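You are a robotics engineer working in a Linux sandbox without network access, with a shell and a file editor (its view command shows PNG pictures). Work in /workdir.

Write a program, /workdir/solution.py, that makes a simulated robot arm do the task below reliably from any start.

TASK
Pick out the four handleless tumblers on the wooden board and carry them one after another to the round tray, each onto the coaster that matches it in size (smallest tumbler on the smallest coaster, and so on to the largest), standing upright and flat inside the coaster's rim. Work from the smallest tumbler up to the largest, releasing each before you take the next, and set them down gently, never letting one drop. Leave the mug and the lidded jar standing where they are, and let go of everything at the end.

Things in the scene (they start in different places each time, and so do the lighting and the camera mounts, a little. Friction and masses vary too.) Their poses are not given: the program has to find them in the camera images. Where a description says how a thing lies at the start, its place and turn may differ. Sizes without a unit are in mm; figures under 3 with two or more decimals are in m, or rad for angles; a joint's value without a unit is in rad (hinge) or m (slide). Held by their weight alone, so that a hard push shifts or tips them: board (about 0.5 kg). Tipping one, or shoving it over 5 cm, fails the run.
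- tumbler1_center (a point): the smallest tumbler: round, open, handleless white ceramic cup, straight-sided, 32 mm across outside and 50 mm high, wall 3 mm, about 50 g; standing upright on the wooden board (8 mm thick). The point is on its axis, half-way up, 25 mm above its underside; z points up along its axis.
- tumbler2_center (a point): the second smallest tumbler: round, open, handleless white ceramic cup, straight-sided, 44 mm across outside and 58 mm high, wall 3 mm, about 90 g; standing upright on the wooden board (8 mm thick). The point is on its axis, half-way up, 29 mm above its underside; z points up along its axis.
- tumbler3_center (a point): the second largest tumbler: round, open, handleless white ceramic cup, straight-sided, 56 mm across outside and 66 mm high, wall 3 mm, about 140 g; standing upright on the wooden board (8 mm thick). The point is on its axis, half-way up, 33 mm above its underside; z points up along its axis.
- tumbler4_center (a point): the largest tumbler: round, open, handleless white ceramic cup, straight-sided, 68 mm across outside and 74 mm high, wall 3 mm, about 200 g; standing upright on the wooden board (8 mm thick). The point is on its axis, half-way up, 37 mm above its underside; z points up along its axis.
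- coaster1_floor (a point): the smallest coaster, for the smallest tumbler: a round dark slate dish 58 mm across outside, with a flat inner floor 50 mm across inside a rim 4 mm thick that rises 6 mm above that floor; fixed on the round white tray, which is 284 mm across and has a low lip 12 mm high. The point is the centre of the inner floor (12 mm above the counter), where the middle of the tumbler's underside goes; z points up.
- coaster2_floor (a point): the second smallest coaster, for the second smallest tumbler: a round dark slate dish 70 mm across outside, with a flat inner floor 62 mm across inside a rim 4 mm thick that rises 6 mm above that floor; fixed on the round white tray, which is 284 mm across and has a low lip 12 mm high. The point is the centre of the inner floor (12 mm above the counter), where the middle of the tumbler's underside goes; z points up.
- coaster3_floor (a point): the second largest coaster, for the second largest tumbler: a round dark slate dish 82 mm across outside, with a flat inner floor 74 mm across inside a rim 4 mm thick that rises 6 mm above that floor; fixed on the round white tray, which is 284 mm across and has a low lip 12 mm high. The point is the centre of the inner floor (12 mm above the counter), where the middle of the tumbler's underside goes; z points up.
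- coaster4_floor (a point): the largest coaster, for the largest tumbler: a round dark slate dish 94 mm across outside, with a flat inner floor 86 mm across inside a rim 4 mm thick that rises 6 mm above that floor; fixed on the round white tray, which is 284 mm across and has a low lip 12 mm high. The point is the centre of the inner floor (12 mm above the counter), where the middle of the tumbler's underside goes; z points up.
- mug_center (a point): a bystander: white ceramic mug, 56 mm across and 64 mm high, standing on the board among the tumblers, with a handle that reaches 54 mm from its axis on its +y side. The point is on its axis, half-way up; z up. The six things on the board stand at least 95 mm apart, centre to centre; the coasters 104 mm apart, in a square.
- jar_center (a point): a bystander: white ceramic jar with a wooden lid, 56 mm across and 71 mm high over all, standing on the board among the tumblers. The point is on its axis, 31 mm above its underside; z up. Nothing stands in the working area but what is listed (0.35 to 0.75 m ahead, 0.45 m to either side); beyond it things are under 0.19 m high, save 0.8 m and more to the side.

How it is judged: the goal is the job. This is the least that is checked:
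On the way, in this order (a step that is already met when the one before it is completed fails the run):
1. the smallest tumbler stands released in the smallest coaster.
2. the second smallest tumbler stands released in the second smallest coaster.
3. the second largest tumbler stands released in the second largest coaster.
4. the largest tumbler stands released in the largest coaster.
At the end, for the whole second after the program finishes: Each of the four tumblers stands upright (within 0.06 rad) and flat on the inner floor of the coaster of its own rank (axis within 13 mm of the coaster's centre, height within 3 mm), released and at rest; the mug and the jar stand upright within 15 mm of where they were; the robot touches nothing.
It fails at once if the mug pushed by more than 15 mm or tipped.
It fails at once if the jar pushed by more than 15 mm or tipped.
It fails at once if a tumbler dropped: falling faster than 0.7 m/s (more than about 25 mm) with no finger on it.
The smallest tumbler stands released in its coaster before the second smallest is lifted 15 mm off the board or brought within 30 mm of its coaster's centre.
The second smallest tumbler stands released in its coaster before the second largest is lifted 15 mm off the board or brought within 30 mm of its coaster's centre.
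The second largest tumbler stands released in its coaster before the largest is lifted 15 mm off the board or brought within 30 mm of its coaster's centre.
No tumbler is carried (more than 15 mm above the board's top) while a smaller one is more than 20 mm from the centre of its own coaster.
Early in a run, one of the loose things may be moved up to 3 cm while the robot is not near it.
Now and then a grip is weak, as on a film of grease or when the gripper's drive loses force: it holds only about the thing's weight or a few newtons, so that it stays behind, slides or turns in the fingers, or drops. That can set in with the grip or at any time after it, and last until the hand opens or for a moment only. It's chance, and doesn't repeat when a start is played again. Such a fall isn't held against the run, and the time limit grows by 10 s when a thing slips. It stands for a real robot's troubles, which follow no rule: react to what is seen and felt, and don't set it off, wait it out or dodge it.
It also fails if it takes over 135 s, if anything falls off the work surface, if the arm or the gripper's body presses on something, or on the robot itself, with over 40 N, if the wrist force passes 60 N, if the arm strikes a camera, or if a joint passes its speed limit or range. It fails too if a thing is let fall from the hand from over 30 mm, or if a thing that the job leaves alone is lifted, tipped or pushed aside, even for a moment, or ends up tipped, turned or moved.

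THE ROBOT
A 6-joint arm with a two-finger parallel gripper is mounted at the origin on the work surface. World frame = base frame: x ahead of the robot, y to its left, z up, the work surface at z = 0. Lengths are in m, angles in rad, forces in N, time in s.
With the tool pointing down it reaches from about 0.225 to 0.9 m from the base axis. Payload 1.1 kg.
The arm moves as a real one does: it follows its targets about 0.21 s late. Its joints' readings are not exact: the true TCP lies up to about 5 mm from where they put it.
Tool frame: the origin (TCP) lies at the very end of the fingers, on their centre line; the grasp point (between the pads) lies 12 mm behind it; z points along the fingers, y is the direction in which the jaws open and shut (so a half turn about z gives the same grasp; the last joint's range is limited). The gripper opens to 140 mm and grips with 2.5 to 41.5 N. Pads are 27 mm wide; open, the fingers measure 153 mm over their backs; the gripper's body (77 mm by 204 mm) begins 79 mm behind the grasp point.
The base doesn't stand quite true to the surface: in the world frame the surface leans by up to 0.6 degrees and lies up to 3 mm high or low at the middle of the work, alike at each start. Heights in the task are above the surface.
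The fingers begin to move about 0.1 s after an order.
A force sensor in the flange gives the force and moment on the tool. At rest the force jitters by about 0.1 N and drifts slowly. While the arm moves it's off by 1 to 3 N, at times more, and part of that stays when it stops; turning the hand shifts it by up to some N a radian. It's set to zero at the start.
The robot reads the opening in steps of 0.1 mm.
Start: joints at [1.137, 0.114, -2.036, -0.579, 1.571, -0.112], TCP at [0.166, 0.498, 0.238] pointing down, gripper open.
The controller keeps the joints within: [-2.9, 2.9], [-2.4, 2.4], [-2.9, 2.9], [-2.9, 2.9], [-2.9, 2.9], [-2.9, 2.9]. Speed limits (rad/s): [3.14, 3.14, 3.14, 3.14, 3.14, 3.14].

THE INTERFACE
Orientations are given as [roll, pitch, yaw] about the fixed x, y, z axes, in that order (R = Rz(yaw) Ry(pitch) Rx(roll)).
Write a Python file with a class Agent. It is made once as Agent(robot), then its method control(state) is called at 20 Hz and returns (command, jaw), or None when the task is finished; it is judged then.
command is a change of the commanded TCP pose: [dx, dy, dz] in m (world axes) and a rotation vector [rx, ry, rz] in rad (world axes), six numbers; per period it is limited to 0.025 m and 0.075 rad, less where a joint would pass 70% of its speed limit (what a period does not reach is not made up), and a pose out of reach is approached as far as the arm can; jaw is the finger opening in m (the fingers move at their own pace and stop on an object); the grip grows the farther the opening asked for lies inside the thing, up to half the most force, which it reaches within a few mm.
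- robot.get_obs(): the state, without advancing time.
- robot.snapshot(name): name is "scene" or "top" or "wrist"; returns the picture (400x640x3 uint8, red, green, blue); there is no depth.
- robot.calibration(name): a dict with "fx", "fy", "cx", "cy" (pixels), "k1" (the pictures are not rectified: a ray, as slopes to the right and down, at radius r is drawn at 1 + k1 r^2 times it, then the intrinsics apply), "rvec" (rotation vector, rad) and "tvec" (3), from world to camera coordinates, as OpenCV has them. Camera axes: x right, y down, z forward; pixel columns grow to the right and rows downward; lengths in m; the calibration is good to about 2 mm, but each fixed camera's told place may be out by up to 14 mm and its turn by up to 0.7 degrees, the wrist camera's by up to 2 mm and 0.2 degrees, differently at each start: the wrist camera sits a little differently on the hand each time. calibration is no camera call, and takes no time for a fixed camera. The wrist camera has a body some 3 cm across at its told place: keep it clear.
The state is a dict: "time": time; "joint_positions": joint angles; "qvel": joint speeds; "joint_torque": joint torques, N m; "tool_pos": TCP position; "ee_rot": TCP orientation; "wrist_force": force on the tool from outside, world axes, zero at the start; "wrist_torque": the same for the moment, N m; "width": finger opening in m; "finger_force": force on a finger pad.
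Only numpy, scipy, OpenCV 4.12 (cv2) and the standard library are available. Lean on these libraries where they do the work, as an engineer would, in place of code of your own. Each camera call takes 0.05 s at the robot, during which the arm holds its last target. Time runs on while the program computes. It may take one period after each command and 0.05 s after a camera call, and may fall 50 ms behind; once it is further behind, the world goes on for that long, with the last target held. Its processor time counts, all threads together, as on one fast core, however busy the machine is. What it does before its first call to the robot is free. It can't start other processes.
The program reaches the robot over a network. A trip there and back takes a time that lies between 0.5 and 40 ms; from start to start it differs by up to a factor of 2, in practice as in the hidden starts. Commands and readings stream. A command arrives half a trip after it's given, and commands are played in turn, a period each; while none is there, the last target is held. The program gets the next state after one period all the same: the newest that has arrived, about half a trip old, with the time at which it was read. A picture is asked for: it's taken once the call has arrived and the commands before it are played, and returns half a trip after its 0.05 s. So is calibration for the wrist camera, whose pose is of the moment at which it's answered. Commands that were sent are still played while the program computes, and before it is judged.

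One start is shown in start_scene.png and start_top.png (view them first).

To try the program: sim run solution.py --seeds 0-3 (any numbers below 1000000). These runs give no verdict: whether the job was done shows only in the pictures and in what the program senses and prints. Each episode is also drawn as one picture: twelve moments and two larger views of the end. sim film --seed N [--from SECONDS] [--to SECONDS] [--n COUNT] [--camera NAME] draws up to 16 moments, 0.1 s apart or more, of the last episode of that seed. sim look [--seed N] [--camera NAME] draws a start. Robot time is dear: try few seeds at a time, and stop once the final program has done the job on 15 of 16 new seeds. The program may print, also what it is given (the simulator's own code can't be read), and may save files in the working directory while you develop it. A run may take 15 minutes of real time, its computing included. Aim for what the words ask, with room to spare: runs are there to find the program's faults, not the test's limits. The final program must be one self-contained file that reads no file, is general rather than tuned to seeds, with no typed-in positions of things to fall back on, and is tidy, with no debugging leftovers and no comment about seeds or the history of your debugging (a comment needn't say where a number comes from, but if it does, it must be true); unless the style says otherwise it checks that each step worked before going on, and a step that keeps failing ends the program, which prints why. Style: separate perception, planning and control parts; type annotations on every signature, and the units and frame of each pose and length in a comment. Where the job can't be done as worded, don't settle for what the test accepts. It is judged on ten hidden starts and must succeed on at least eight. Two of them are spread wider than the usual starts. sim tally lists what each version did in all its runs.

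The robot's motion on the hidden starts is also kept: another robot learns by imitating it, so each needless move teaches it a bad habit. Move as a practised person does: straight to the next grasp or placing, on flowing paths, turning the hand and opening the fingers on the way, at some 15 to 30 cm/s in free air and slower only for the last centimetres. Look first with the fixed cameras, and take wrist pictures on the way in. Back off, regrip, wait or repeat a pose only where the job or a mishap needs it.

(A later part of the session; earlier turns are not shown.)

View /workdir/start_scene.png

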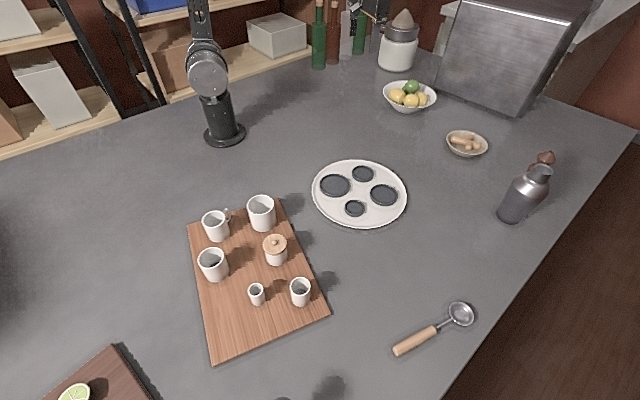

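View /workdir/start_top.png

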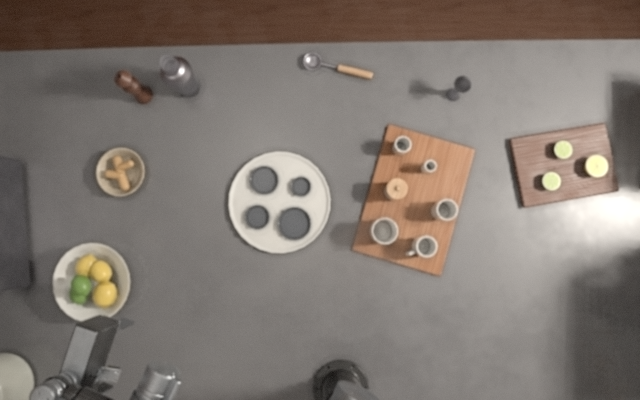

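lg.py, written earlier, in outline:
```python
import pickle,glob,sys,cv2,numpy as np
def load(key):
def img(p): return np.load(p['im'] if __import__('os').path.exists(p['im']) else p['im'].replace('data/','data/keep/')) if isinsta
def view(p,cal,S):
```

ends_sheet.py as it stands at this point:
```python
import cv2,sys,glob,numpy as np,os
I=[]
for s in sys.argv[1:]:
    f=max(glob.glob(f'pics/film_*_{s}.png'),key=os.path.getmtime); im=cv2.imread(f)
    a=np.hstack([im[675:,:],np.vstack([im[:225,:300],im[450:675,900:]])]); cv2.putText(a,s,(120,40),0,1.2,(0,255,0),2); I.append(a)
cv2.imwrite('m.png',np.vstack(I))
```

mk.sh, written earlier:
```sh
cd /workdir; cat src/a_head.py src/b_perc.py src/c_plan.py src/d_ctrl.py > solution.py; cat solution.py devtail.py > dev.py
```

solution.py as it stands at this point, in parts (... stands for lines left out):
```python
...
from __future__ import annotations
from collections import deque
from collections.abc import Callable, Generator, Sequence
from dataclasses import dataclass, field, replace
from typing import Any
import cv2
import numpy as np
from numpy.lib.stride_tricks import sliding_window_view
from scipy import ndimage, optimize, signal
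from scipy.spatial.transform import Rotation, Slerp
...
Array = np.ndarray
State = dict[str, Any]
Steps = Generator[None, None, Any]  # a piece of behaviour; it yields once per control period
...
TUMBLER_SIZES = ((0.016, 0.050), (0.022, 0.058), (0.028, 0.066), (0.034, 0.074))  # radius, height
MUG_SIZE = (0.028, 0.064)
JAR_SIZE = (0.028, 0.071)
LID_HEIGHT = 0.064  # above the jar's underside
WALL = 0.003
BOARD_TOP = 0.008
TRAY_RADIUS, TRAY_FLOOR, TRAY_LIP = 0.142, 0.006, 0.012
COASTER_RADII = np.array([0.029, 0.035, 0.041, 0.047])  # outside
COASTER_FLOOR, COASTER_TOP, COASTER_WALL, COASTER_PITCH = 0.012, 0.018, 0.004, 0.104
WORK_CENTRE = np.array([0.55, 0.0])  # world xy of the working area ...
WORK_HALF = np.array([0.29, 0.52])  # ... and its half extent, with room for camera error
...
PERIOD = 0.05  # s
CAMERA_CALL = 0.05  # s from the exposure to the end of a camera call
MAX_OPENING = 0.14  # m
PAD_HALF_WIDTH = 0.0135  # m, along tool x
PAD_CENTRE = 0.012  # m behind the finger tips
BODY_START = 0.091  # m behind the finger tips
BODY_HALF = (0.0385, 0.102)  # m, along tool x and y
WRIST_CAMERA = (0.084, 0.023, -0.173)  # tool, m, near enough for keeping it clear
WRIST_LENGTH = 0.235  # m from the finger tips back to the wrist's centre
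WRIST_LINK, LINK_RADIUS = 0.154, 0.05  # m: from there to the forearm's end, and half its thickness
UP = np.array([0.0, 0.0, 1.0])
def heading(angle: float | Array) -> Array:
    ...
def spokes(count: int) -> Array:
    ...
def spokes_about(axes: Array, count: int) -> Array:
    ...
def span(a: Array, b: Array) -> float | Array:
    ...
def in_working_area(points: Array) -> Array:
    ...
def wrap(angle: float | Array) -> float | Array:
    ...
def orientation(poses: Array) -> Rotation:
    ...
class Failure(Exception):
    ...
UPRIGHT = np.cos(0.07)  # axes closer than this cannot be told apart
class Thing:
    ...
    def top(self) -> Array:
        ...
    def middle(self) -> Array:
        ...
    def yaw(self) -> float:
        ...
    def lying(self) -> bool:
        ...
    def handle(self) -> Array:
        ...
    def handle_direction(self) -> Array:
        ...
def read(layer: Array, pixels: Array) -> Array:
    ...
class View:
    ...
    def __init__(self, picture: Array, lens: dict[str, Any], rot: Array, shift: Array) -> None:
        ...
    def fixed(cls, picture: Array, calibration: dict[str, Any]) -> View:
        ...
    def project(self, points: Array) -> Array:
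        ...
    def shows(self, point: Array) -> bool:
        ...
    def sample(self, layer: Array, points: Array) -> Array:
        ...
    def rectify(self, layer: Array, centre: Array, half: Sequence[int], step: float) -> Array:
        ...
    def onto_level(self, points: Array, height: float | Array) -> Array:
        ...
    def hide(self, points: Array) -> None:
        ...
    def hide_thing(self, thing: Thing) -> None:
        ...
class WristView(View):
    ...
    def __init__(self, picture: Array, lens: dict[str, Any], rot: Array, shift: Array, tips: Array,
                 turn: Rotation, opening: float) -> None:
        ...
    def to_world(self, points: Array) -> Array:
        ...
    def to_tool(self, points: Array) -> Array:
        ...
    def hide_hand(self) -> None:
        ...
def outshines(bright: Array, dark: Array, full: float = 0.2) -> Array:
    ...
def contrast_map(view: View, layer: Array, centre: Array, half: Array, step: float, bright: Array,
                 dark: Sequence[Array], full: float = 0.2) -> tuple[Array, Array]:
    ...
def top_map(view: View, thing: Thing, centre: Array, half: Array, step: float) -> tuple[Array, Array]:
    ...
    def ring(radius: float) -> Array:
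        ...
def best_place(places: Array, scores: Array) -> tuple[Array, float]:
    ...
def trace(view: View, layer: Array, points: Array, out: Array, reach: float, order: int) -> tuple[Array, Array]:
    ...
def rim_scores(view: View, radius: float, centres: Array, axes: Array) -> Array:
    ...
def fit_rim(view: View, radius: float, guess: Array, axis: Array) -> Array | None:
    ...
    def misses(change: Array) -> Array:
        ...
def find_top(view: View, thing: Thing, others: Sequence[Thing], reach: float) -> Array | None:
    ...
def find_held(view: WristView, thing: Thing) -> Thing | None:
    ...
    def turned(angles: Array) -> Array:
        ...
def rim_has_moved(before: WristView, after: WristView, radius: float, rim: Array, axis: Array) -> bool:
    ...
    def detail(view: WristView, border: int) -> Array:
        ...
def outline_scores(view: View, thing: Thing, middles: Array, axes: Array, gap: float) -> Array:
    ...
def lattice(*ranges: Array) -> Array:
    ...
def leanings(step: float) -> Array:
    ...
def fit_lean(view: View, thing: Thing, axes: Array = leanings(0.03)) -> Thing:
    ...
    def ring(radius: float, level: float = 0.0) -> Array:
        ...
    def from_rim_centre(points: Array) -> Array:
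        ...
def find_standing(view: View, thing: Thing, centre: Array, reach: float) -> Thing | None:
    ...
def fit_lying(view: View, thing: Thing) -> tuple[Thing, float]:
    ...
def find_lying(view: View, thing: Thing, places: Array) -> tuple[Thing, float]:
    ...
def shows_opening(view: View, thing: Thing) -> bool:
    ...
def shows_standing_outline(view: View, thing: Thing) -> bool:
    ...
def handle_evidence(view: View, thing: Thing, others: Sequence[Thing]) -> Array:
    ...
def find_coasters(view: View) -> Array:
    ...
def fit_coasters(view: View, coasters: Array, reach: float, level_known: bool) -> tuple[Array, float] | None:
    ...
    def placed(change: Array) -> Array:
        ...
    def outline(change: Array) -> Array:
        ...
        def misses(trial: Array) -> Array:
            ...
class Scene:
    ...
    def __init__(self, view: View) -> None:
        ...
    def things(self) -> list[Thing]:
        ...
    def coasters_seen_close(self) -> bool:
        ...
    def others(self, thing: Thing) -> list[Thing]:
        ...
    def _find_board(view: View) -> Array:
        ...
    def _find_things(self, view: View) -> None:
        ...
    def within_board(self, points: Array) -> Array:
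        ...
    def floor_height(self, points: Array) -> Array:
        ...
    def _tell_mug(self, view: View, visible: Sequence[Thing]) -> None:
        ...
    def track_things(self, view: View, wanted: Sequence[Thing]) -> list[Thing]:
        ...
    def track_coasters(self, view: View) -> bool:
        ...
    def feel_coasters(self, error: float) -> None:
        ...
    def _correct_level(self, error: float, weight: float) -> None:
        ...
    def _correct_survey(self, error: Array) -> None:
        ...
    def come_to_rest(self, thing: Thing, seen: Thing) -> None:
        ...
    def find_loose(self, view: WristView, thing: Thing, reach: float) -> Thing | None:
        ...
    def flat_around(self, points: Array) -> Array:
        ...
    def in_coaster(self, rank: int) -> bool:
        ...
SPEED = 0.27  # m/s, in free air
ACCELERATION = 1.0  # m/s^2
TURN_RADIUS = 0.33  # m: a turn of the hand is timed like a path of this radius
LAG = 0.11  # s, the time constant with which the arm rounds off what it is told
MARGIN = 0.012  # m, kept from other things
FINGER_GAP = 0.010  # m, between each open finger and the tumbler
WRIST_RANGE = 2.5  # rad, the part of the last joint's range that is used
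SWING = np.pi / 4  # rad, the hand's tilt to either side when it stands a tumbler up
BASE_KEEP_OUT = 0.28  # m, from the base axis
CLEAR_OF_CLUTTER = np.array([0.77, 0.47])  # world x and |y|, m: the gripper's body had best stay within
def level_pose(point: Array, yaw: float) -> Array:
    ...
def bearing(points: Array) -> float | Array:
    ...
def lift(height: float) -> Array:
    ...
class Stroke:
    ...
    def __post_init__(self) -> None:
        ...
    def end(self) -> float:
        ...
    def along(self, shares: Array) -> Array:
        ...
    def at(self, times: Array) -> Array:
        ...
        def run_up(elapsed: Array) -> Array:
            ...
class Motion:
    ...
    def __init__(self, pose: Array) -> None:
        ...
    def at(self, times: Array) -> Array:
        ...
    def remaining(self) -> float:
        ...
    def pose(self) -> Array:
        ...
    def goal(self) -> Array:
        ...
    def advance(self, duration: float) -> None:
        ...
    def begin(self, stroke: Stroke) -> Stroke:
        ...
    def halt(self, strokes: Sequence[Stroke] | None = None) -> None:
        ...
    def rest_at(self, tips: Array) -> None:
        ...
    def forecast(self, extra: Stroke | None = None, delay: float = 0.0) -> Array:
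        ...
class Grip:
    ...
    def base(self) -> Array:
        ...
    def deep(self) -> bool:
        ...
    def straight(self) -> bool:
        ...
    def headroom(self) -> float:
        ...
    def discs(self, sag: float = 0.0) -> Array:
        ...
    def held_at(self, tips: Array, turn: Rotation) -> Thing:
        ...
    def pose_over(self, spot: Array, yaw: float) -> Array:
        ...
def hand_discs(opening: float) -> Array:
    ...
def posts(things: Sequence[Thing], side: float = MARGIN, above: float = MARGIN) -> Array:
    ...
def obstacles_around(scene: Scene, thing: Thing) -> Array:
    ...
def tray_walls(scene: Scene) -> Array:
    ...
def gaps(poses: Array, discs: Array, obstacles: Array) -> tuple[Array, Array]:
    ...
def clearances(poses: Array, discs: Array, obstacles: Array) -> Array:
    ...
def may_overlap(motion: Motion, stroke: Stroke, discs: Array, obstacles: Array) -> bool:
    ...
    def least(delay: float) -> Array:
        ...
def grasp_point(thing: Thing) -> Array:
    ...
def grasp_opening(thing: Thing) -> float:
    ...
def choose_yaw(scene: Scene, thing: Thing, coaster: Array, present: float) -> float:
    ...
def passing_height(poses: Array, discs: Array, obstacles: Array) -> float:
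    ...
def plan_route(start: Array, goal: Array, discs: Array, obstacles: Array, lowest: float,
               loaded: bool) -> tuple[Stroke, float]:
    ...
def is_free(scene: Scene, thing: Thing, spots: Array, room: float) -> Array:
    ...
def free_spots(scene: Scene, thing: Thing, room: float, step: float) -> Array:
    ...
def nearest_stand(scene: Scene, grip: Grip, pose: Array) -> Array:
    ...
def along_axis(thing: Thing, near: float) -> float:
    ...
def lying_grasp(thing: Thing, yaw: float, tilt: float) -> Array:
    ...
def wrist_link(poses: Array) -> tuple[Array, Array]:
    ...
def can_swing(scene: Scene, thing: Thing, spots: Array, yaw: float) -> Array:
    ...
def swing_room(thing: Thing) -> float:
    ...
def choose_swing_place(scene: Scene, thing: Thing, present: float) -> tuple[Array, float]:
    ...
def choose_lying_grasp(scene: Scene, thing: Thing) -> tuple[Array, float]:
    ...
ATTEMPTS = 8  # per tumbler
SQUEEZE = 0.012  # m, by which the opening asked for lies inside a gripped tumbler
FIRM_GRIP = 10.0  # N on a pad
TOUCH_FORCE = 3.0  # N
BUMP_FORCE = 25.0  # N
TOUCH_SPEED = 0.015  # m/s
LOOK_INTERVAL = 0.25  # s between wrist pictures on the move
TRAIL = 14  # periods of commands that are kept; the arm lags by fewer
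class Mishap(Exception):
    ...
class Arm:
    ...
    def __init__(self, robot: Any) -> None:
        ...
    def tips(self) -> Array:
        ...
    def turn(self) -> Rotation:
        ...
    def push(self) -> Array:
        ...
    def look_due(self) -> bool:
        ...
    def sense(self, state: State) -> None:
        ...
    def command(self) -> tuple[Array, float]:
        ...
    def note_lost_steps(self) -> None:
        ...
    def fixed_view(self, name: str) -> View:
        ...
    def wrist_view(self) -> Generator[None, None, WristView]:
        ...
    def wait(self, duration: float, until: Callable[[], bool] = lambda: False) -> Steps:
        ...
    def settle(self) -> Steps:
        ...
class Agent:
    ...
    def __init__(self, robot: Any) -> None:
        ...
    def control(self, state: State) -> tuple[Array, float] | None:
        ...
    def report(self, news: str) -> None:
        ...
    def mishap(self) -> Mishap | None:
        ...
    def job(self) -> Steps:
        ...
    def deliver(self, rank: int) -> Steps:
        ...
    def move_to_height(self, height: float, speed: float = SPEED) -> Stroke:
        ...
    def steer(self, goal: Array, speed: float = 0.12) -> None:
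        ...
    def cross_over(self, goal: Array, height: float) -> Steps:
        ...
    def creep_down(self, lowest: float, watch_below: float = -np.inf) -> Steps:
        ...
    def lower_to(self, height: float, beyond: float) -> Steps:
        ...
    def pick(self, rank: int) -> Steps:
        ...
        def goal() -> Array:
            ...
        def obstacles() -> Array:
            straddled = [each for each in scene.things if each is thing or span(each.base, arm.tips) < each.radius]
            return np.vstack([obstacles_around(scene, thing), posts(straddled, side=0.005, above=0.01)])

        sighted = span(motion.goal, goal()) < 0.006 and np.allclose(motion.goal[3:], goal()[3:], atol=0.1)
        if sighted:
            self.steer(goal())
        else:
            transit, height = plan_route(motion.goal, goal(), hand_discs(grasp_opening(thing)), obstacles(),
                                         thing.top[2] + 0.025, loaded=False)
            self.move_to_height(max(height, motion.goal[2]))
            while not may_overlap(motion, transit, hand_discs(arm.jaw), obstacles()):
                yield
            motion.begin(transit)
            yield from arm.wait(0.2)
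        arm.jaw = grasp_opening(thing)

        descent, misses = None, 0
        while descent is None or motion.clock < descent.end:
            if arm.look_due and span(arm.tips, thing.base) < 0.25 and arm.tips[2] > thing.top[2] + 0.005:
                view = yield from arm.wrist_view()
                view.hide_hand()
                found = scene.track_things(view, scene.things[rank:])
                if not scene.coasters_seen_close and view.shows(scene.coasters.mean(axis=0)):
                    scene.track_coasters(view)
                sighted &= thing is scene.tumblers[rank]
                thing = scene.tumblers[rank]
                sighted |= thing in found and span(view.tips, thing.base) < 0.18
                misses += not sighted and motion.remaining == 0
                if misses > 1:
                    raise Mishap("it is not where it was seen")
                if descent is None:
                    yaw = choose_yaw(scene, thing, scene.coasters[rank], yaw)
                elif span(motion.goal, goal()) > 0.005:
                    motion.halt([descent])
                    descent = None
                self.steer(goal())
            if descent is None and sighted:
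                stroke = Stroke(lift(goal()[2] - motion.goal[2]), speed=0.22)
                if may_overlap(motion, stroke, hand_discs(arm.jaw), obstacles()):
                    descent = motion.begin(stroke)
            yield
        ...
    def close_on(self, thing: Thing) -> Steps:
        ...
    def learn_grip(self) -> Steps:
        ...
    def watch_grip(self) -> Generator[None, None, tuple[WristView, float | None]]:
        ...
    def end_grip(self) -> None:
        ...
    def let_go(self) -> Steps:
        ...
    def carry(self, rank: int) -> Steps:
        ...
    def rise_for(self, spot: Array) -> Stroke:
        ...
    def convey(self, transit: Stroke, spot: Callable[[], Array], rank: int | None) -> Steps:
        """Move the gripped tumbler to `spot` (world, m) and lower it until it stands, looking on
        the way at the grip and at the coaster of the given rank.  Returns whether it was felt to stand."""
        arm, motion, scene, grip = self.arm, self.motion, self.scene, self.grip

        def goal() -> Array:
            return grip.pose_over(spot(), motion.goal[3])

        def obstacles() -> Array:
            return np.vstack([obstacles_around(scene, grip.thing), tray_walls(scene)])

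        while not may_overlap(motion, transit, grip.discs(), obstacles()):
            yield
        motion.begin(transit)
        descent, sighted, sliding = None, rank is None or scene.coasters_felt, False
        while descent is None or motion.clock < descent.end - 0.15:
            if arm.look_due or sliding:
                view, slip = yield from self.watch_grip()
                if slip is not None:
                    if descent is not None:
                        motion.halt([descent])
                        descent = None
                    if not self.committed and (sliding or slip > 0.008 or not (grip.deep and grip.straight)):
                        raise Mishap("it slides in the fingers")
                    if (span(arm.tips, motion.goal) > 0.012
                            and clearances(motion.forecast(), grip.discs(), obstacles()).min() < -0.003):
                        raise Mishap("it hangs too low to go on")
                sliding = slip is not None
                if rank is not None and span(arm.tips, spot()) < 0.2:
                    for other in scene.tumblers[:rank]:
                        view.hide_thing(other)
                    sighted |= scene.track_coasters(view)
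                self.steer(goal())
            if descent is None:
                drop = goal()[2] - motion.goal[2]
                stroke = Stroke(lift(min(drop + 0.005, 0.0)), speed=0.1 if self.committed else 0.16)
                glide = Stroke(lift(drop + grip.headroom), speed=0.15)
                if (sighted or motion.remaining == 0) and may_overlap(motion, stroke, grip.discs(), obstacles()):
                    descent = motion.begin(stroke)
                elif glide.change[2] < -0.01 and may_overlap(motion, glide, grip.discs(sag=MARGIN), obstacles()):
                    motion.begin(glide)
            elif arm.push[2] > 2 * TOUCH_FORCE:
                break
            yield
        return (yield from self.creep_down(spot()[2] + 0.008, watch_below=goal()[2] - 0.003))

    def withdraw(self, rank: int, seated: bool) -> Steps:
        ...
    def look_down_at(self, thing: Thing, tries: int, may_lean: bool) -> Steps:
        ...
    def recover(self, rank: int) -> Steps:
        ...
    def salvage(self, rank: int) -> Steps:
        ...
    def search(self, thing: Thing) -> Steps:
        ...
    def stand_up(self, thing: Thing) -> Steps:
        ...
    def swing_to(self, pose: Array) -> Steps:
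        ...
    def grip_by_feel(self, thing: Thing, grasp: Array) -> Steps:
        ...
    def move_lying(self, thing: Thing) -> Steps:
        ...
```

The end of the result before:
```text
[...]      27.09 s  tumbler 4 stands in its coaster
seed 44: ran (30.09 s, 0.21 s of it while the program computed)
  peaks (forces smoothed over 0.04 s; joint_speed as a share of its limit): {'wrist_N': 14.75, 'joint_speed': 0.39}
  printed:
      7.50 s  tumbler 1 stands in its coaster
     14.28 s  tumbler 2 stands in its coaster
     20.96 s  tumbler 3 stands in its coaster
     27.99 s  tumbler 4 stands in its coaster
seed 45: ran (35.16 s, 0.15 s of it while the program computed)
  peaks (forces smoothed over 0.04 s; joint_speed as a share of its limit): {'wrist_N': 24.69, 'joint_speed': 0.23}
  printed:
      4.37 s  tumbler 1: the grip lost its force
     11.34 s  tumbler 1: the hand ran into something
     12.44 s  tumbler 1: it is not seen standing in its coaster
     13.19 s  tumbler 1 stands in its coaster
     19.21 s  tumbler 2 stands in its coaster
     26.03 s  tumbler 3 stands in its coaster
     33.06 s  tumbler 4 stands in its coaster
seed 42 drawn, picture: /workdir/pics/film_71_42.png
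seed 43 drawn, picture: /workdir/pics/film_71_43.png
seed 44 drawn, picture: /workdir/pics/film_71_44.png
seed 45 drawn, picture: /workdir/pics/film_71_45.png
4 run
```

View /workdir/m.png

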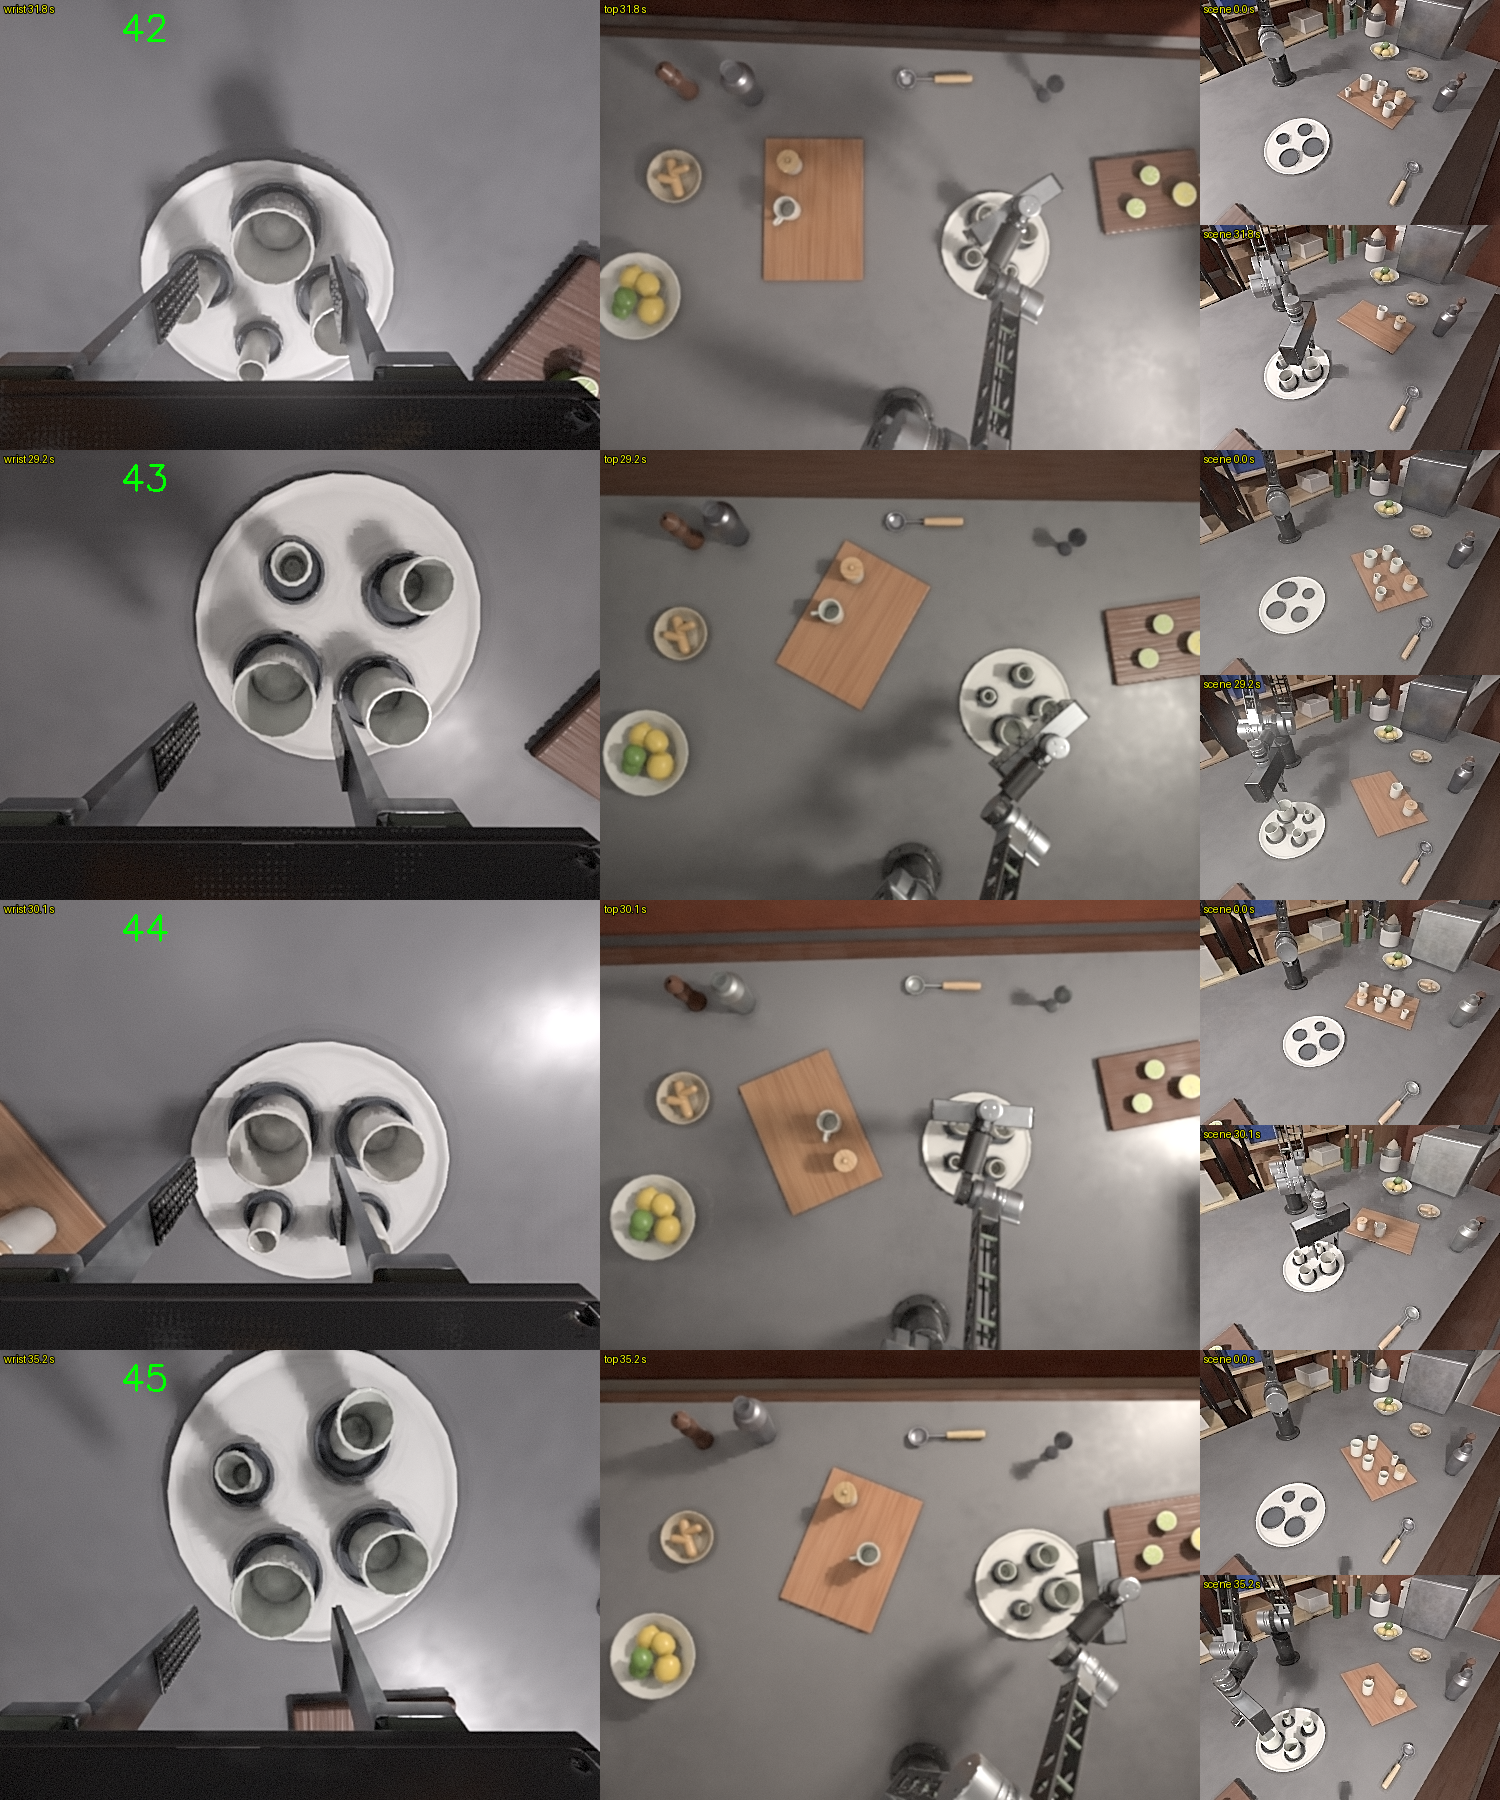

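```bash
cd /workdir && sim film --seed 45 --from 3.5 --to 13.2 --n 16 --camera wrist; cp $(ls -t pics/part* | head -1) m2.png; sim film --seed 45 --from 10.4 --to 11.9 --n 16 --camera wrist; cp $(ls -t pics/part* | head -1) m.png
```

View /workdir/m2.png

View /workdir/m.png

```text
picture: /workdir/pics/part_6_45.png
picture: /workdir/pics/part_7_45.png
```

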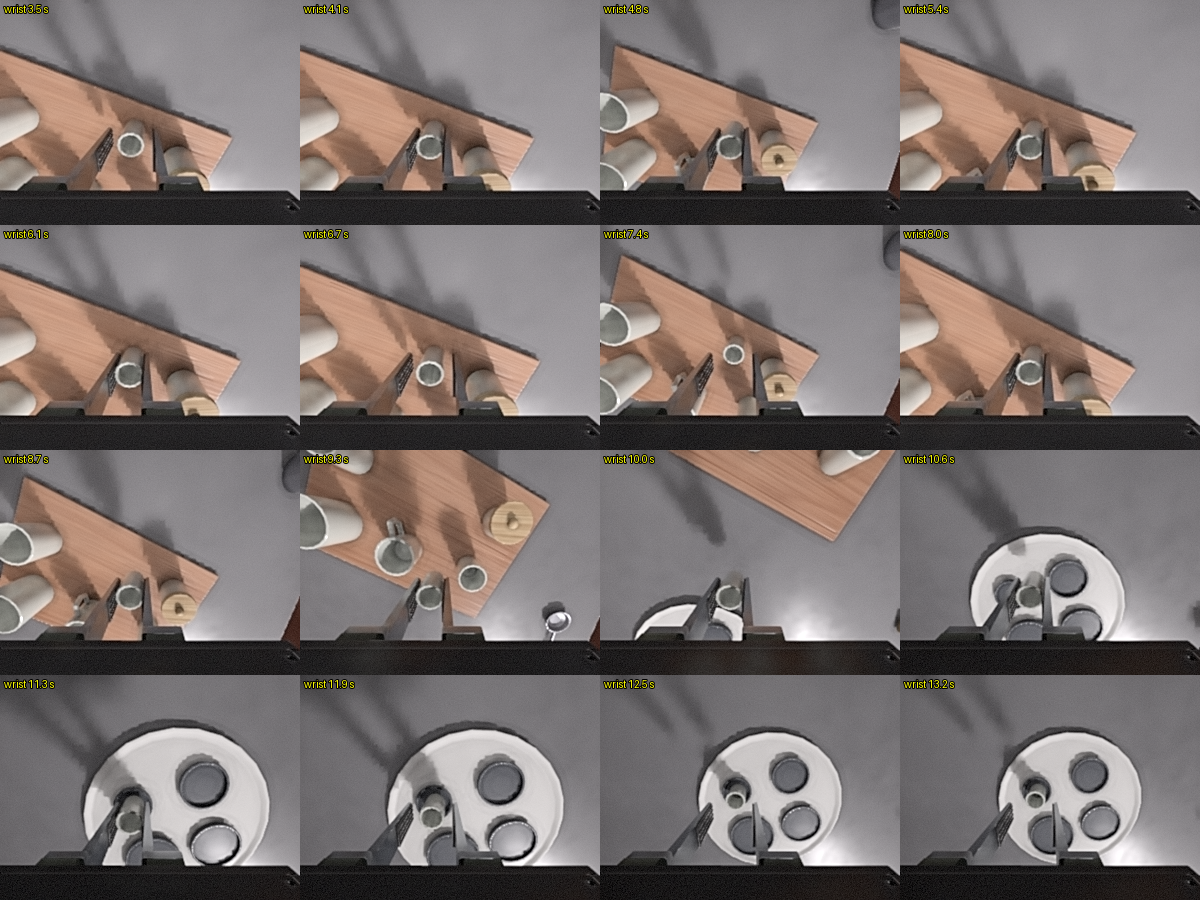

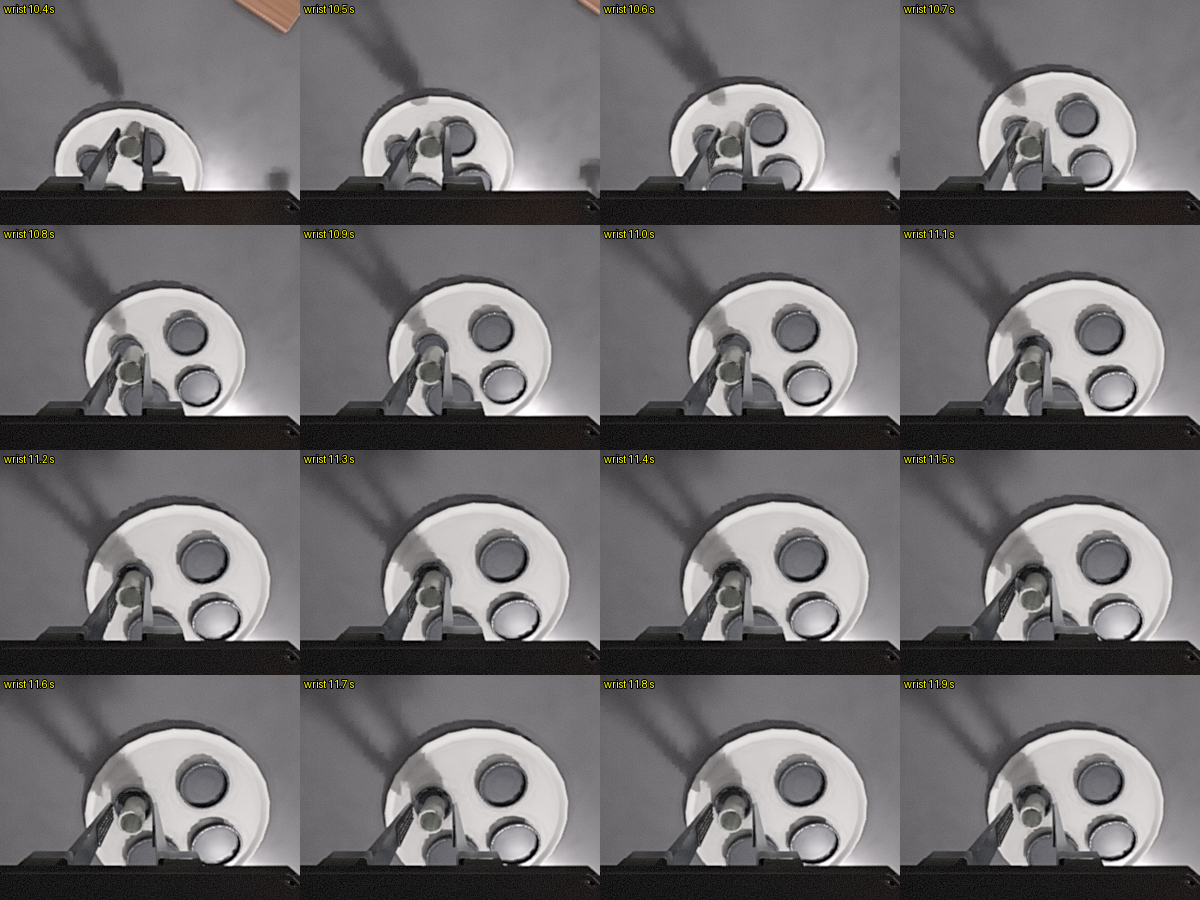

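```bash
cd /workdir && rm -f data/r_*; sim run dev.py --seeds 45,34 | grep -v look; cat > t25.py <<'E'
from lg import *
for f in sorted(glob.glob('data/r_*.pkl')):
    rows,pics,cal,S=load(f[-14:]); T=np.array(sorted(S)); Z=np.array([S[t]['tool_pos'][2] for t in T]); F=np.array([S[t]['wrist_force'][2] for t in T]); print(f[-14:])
    for i in range(1,len(rows)):
        if rows[i-1][4] is not None and rows[i][4] is None:
            t=rows[i][0]['time']; m=(T>t-.7)&(T<t+.2)
            print('  z',(1e3*Z[m]).round(1),'\n  F',F[m].round(0),'coaster z',rows[i-3][6][0,2].round(4),'board',rows[i-3][5][4][2].round(4), 'rim',rows[i-1][4])
E
python3 t25.py
```

```text
seed 45: ran (29.77 s, 0.14 s of it while the program computed)
  peaks (forces smoothed over 0.04 s; joint_speed as a share of its limit): {'wrist_N': 11.48, 'joint_speed': 0.23}
  printed:
    log /workdir/data/r_1799228355602580485.pkl
      7.62 s    creep felt=True err=-1.1 above lowest=10.5
      8.02 s  tumbler 1 stands in its coaster
     13.63 s    creep felt=True err=-2.1 above lowest=9.6
     14.03 s  tumbler 2 stands in its coaster
     20.46 s    creep felt=True err=2.4 above lowest=17.2
     20.86 s  tumbler 3 stands in its coaster
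     27.27 s    creep felt=True err=-1.0 above lowest=18.6
     27.68 s  tumbler 4 stands in its coaster
seed 34: ran (25.99 s, 0.12 s of it while the program computed)
  peaks (forces smoothed over 0.04 s; joint_speed as a share of its limit): {'wrist_N': 15.85, 'joint_speed': 0.25}
  printed:
    log /workdir/data/r_1799228355599709523.pkl
      6.69 s    creep felt=True err=-2.3 above lowest=7.0
      7.09 s  tumbler 1 stands in its coaster
     12.76 s    creep felt=True err=-0.7 above lowest=10.6
     13.16 s  tumbler 2 stands in its coaster
     18.48 s    creep felt=True err=-0.3 above lowest=14.8
     18.88 s  tumbler 3 stands in its coaster
     23.49 s    creep felt=True err=-0.6 above lowest=18.8
     23.89 s  tumbler 4 stands in its coaster
seed 34 drawn, picture: /workdir/pics/film_73_34.png
seed 45 drawn, picture: /workdir/pics/film_73_45.png
2 run
5599709523.pkl
  z [54.1 49.3 44.7 41.1 38.4 36.6 35.4 34.3 33.4 32.6 31.7 30.9 30.  29.6 29.6 29.6 28.9] 
  F [ 0. -1. -2. -1. -0. -1. -1. -1. -1. -0. -0. -0. -0. 11. 15. 17.  0.] coaster z 0.0146 board 0.0051 rim [-0.0002 -0.0012 -0.0327]
  z [56.8 50.8 45.5 41.5 38.9 37.3 36.2 35.3 34.5 33.7 32.9 32.  31.2 31.  31.  31.  30.4] 
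  F [-1. -1. -2. -0. -1. -1. -1. -1. -1. -1. -1. -1. -1.  8. 12. 12. -1.] coaster z 0.0123 board 0.005 rim [-0.0009 -0.0012 -0.0386]
  z [59.8 54.1 49.1 45.3 42.9 41.3 40.2 39.3 38.4 37.6 36.7 35.9 35.  34.4 34.4 34.4 34.1] 
  F [-2. -1. -2. -2. -2. -2. -1. -1. -1. -1. -1. -1. -1.  4.  7.  8. -0.] coaster z 0.0116 board 0.005 rim [-0.0011 -0.0012 -0.0429]
  z [58.4 53.6 50.2 48.  46.4 45.3 44.2 43.3 42.4 41.4 40.5 39.7 38.8 38.  38.  38.  37.7] 
  F [-3. -3. -3. -2. -2. -2. -2. -2. -2. -2. -2. -2. -2.  4. 12. 14.  0.] coaster z 0.0112 board 0.005 rim [-0.0011 -0.0012 -0.0466]
5602580485.pkl
  z [42.  40.6 39.7 38.9 38.1 37.4 36.6 35.8 35.  34.2 33.4 32.6 31.8 31.5 31.4 31.4 30.8] 
  F [-1. -1. -0. -0. -0. -1. -0.  0. -0.  0.  0. -0. -0.  8. 11. 12.  0.] coaster z 0.013 board 0.0042 rim [-0.0007 -0.0003 -0.0305]
  z [50.4 45.1 41.3 38.7 37.1 36.1 35.2 34.4 33.6 32.8 31.9 31.1 30.3 29.5 29.5 29.5 29.1] 
  F [-1. -1. -1. -1. -1. -1. -0. -0. -1. -1. -1. -1. -1.  5.  8.  9.  0.] coaster z 0.0119 board 0.0035 rim [-0.0013 -0.0008 -0.0383]
  z [82.9 74.4 66.4 59.2 52.8 47.5 43.7 41.1 39.4 38.1 37.1 36.1 35.2 35.  35.1 35.1 34.8] 
  F [-1. -1. -1. -2. -2. -2. -2. -2. -2. -1. -1. -1. -1.  6.  8.  7.  0.] coaster z 0.0098 board 0.0039 rim [-0.0005 -0.0006 -0.0432]
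  z [64.5 58.2 53.5 50.1 47.8 46.3 45.1 44.  43.1 42.2 41.3 40.4 39.5 38.8 38.7 38.7 38.4] 
  F [-3. -3. -2. -2. -2. -2. -2. -2. -2. -2. -2. -2. -1.  3.  7.  8. -0.] coaster z 0.0122 board 0.0036 rim [-0.0028 -0.0007 -0.0465]
```

```bash
cd /workdir && python3 - <<'E'
p='src/d_ctrl.py'; s=open(p).read()
s=s.replace("""        descent, sighted, sliding = None, rank is None or scene.coasters_felt, False
""","""        descent, sighted, sliding = None, rank is None or scene.coasters_felt, False
        by_feel = 0.006 if sighted else 0.012  # m, the last of the way down
""")
s=s.replace("""                if rank is not None and span(arm.tips, spot()) < 0.2:
                    for other in scene.tumblers[:rank]:
                        view.hide_thing(other)
                    sighted |= scene.track_coasters(view)
""","""                if rank is not None and span(arm.tips, spot()) < 0.2:
                    for other in scene.tumblers[:rank]:
                        view.hide_thing(other)
                    level = spot()[2]
                    sighted |= scene.track_coasters(view)
                    if descent is not None and spot()[2] > level:
                        motion.begin(Stroke(lift(spot()[2] - level)))
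""")
s=s.replace("""                    descent = motion.begin(stroke)
                elif glide""","""                    descent = motion.begin(replace(stroke, change=lift(min(drop + by_feel, 0.0))))
                elif glide""")
open(p,'w').write(s)
E
sh mk.sh; awk 'length>120' solution.py; sim run solution.py --seeds 46-49; python3 ends_sheet.py 46 47 48 49
```

View /workdir/m.png

```text
seed 46: ran (26.6 s, 0.14 s of it while the program computed)
  peaks (forces smoothed over 0.04 s; joint_speed as a share of its limit): {'wrist_N': 10.03, 'joint_speed': 0.24}
  printed:
      7.78 s  tumbler 1 stands in its coaster
     13.25 s  tumbler 2 stands in its coaster
     18.77 s  tumbler 3 stands in its coaster
     24.50 s  tumbler 4 stands in its coaster
seed 47: ran (31.92 s, 0.33 s of it while the program computed)
  peaks (forces smoothed over 0.04 s; joint_speed as a share of its limit): {'wrist_N': 14.98, 'joint_speed': 0.29}
  printed:
      8.31 s  tumbler 1 stands in its coaster
     16.43 s  tumbler 2 stands in its coaster
     23.29 s  tumbler 3 stands in its coaster
     30.32 s  tumbler 4 stands in its coaster
seed 48: ran (31.2 s, 0.17 s of it while the program computed)
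  peaks (forces smoothed over 0.04 s; joint_speed as a share of its limit): {'wrist_N': 8.8, 'joint_speed': 0.27}
  printed:
      7.86 s  tumbler 1 stands in its coaster
     14.59 s  tumbler 2 stands in its coaster
     21.62 s  tumbler 3 stands in its coaster
     29.10 s  tumbler 4 stands in its coaster
seed 49: ran (33.89 s, 0.13 s of it while the program computed)
  peaks (forces smoothed over 0.04 s; joint_speed as a share of its limit): {'wrist_N': 30.6, 'joint_speed': 0.31}
  printed:
      8.01 s  tumbler 1: it is not seen standing in its coaster
      9.57 s  tumbler 1: the hand ran into something
     10.67 s  tumbler 1: it is not seen standing in its coaster
     11.93 s  tumbler 1: the hand ran into something
     13.03 s  tumbler 1 stands in its coaster
     19.55 s  tumbler 2 stands in its coaster
     26.27 s  tumbler 3 stands in its coaster
     31.79 s  tumbler 4 stands in its coaster
seed 46 drawn, picture: /workdir/pics/film_77_46.png
seed 47 drawn, picture: /workdir/pics/film_77_47.png
seed 48 drawn, picture: /workdir/pics/film_77_48.png
seed 49 drawn, picture: /workdir/pics/film_77_49.png
4 run
```

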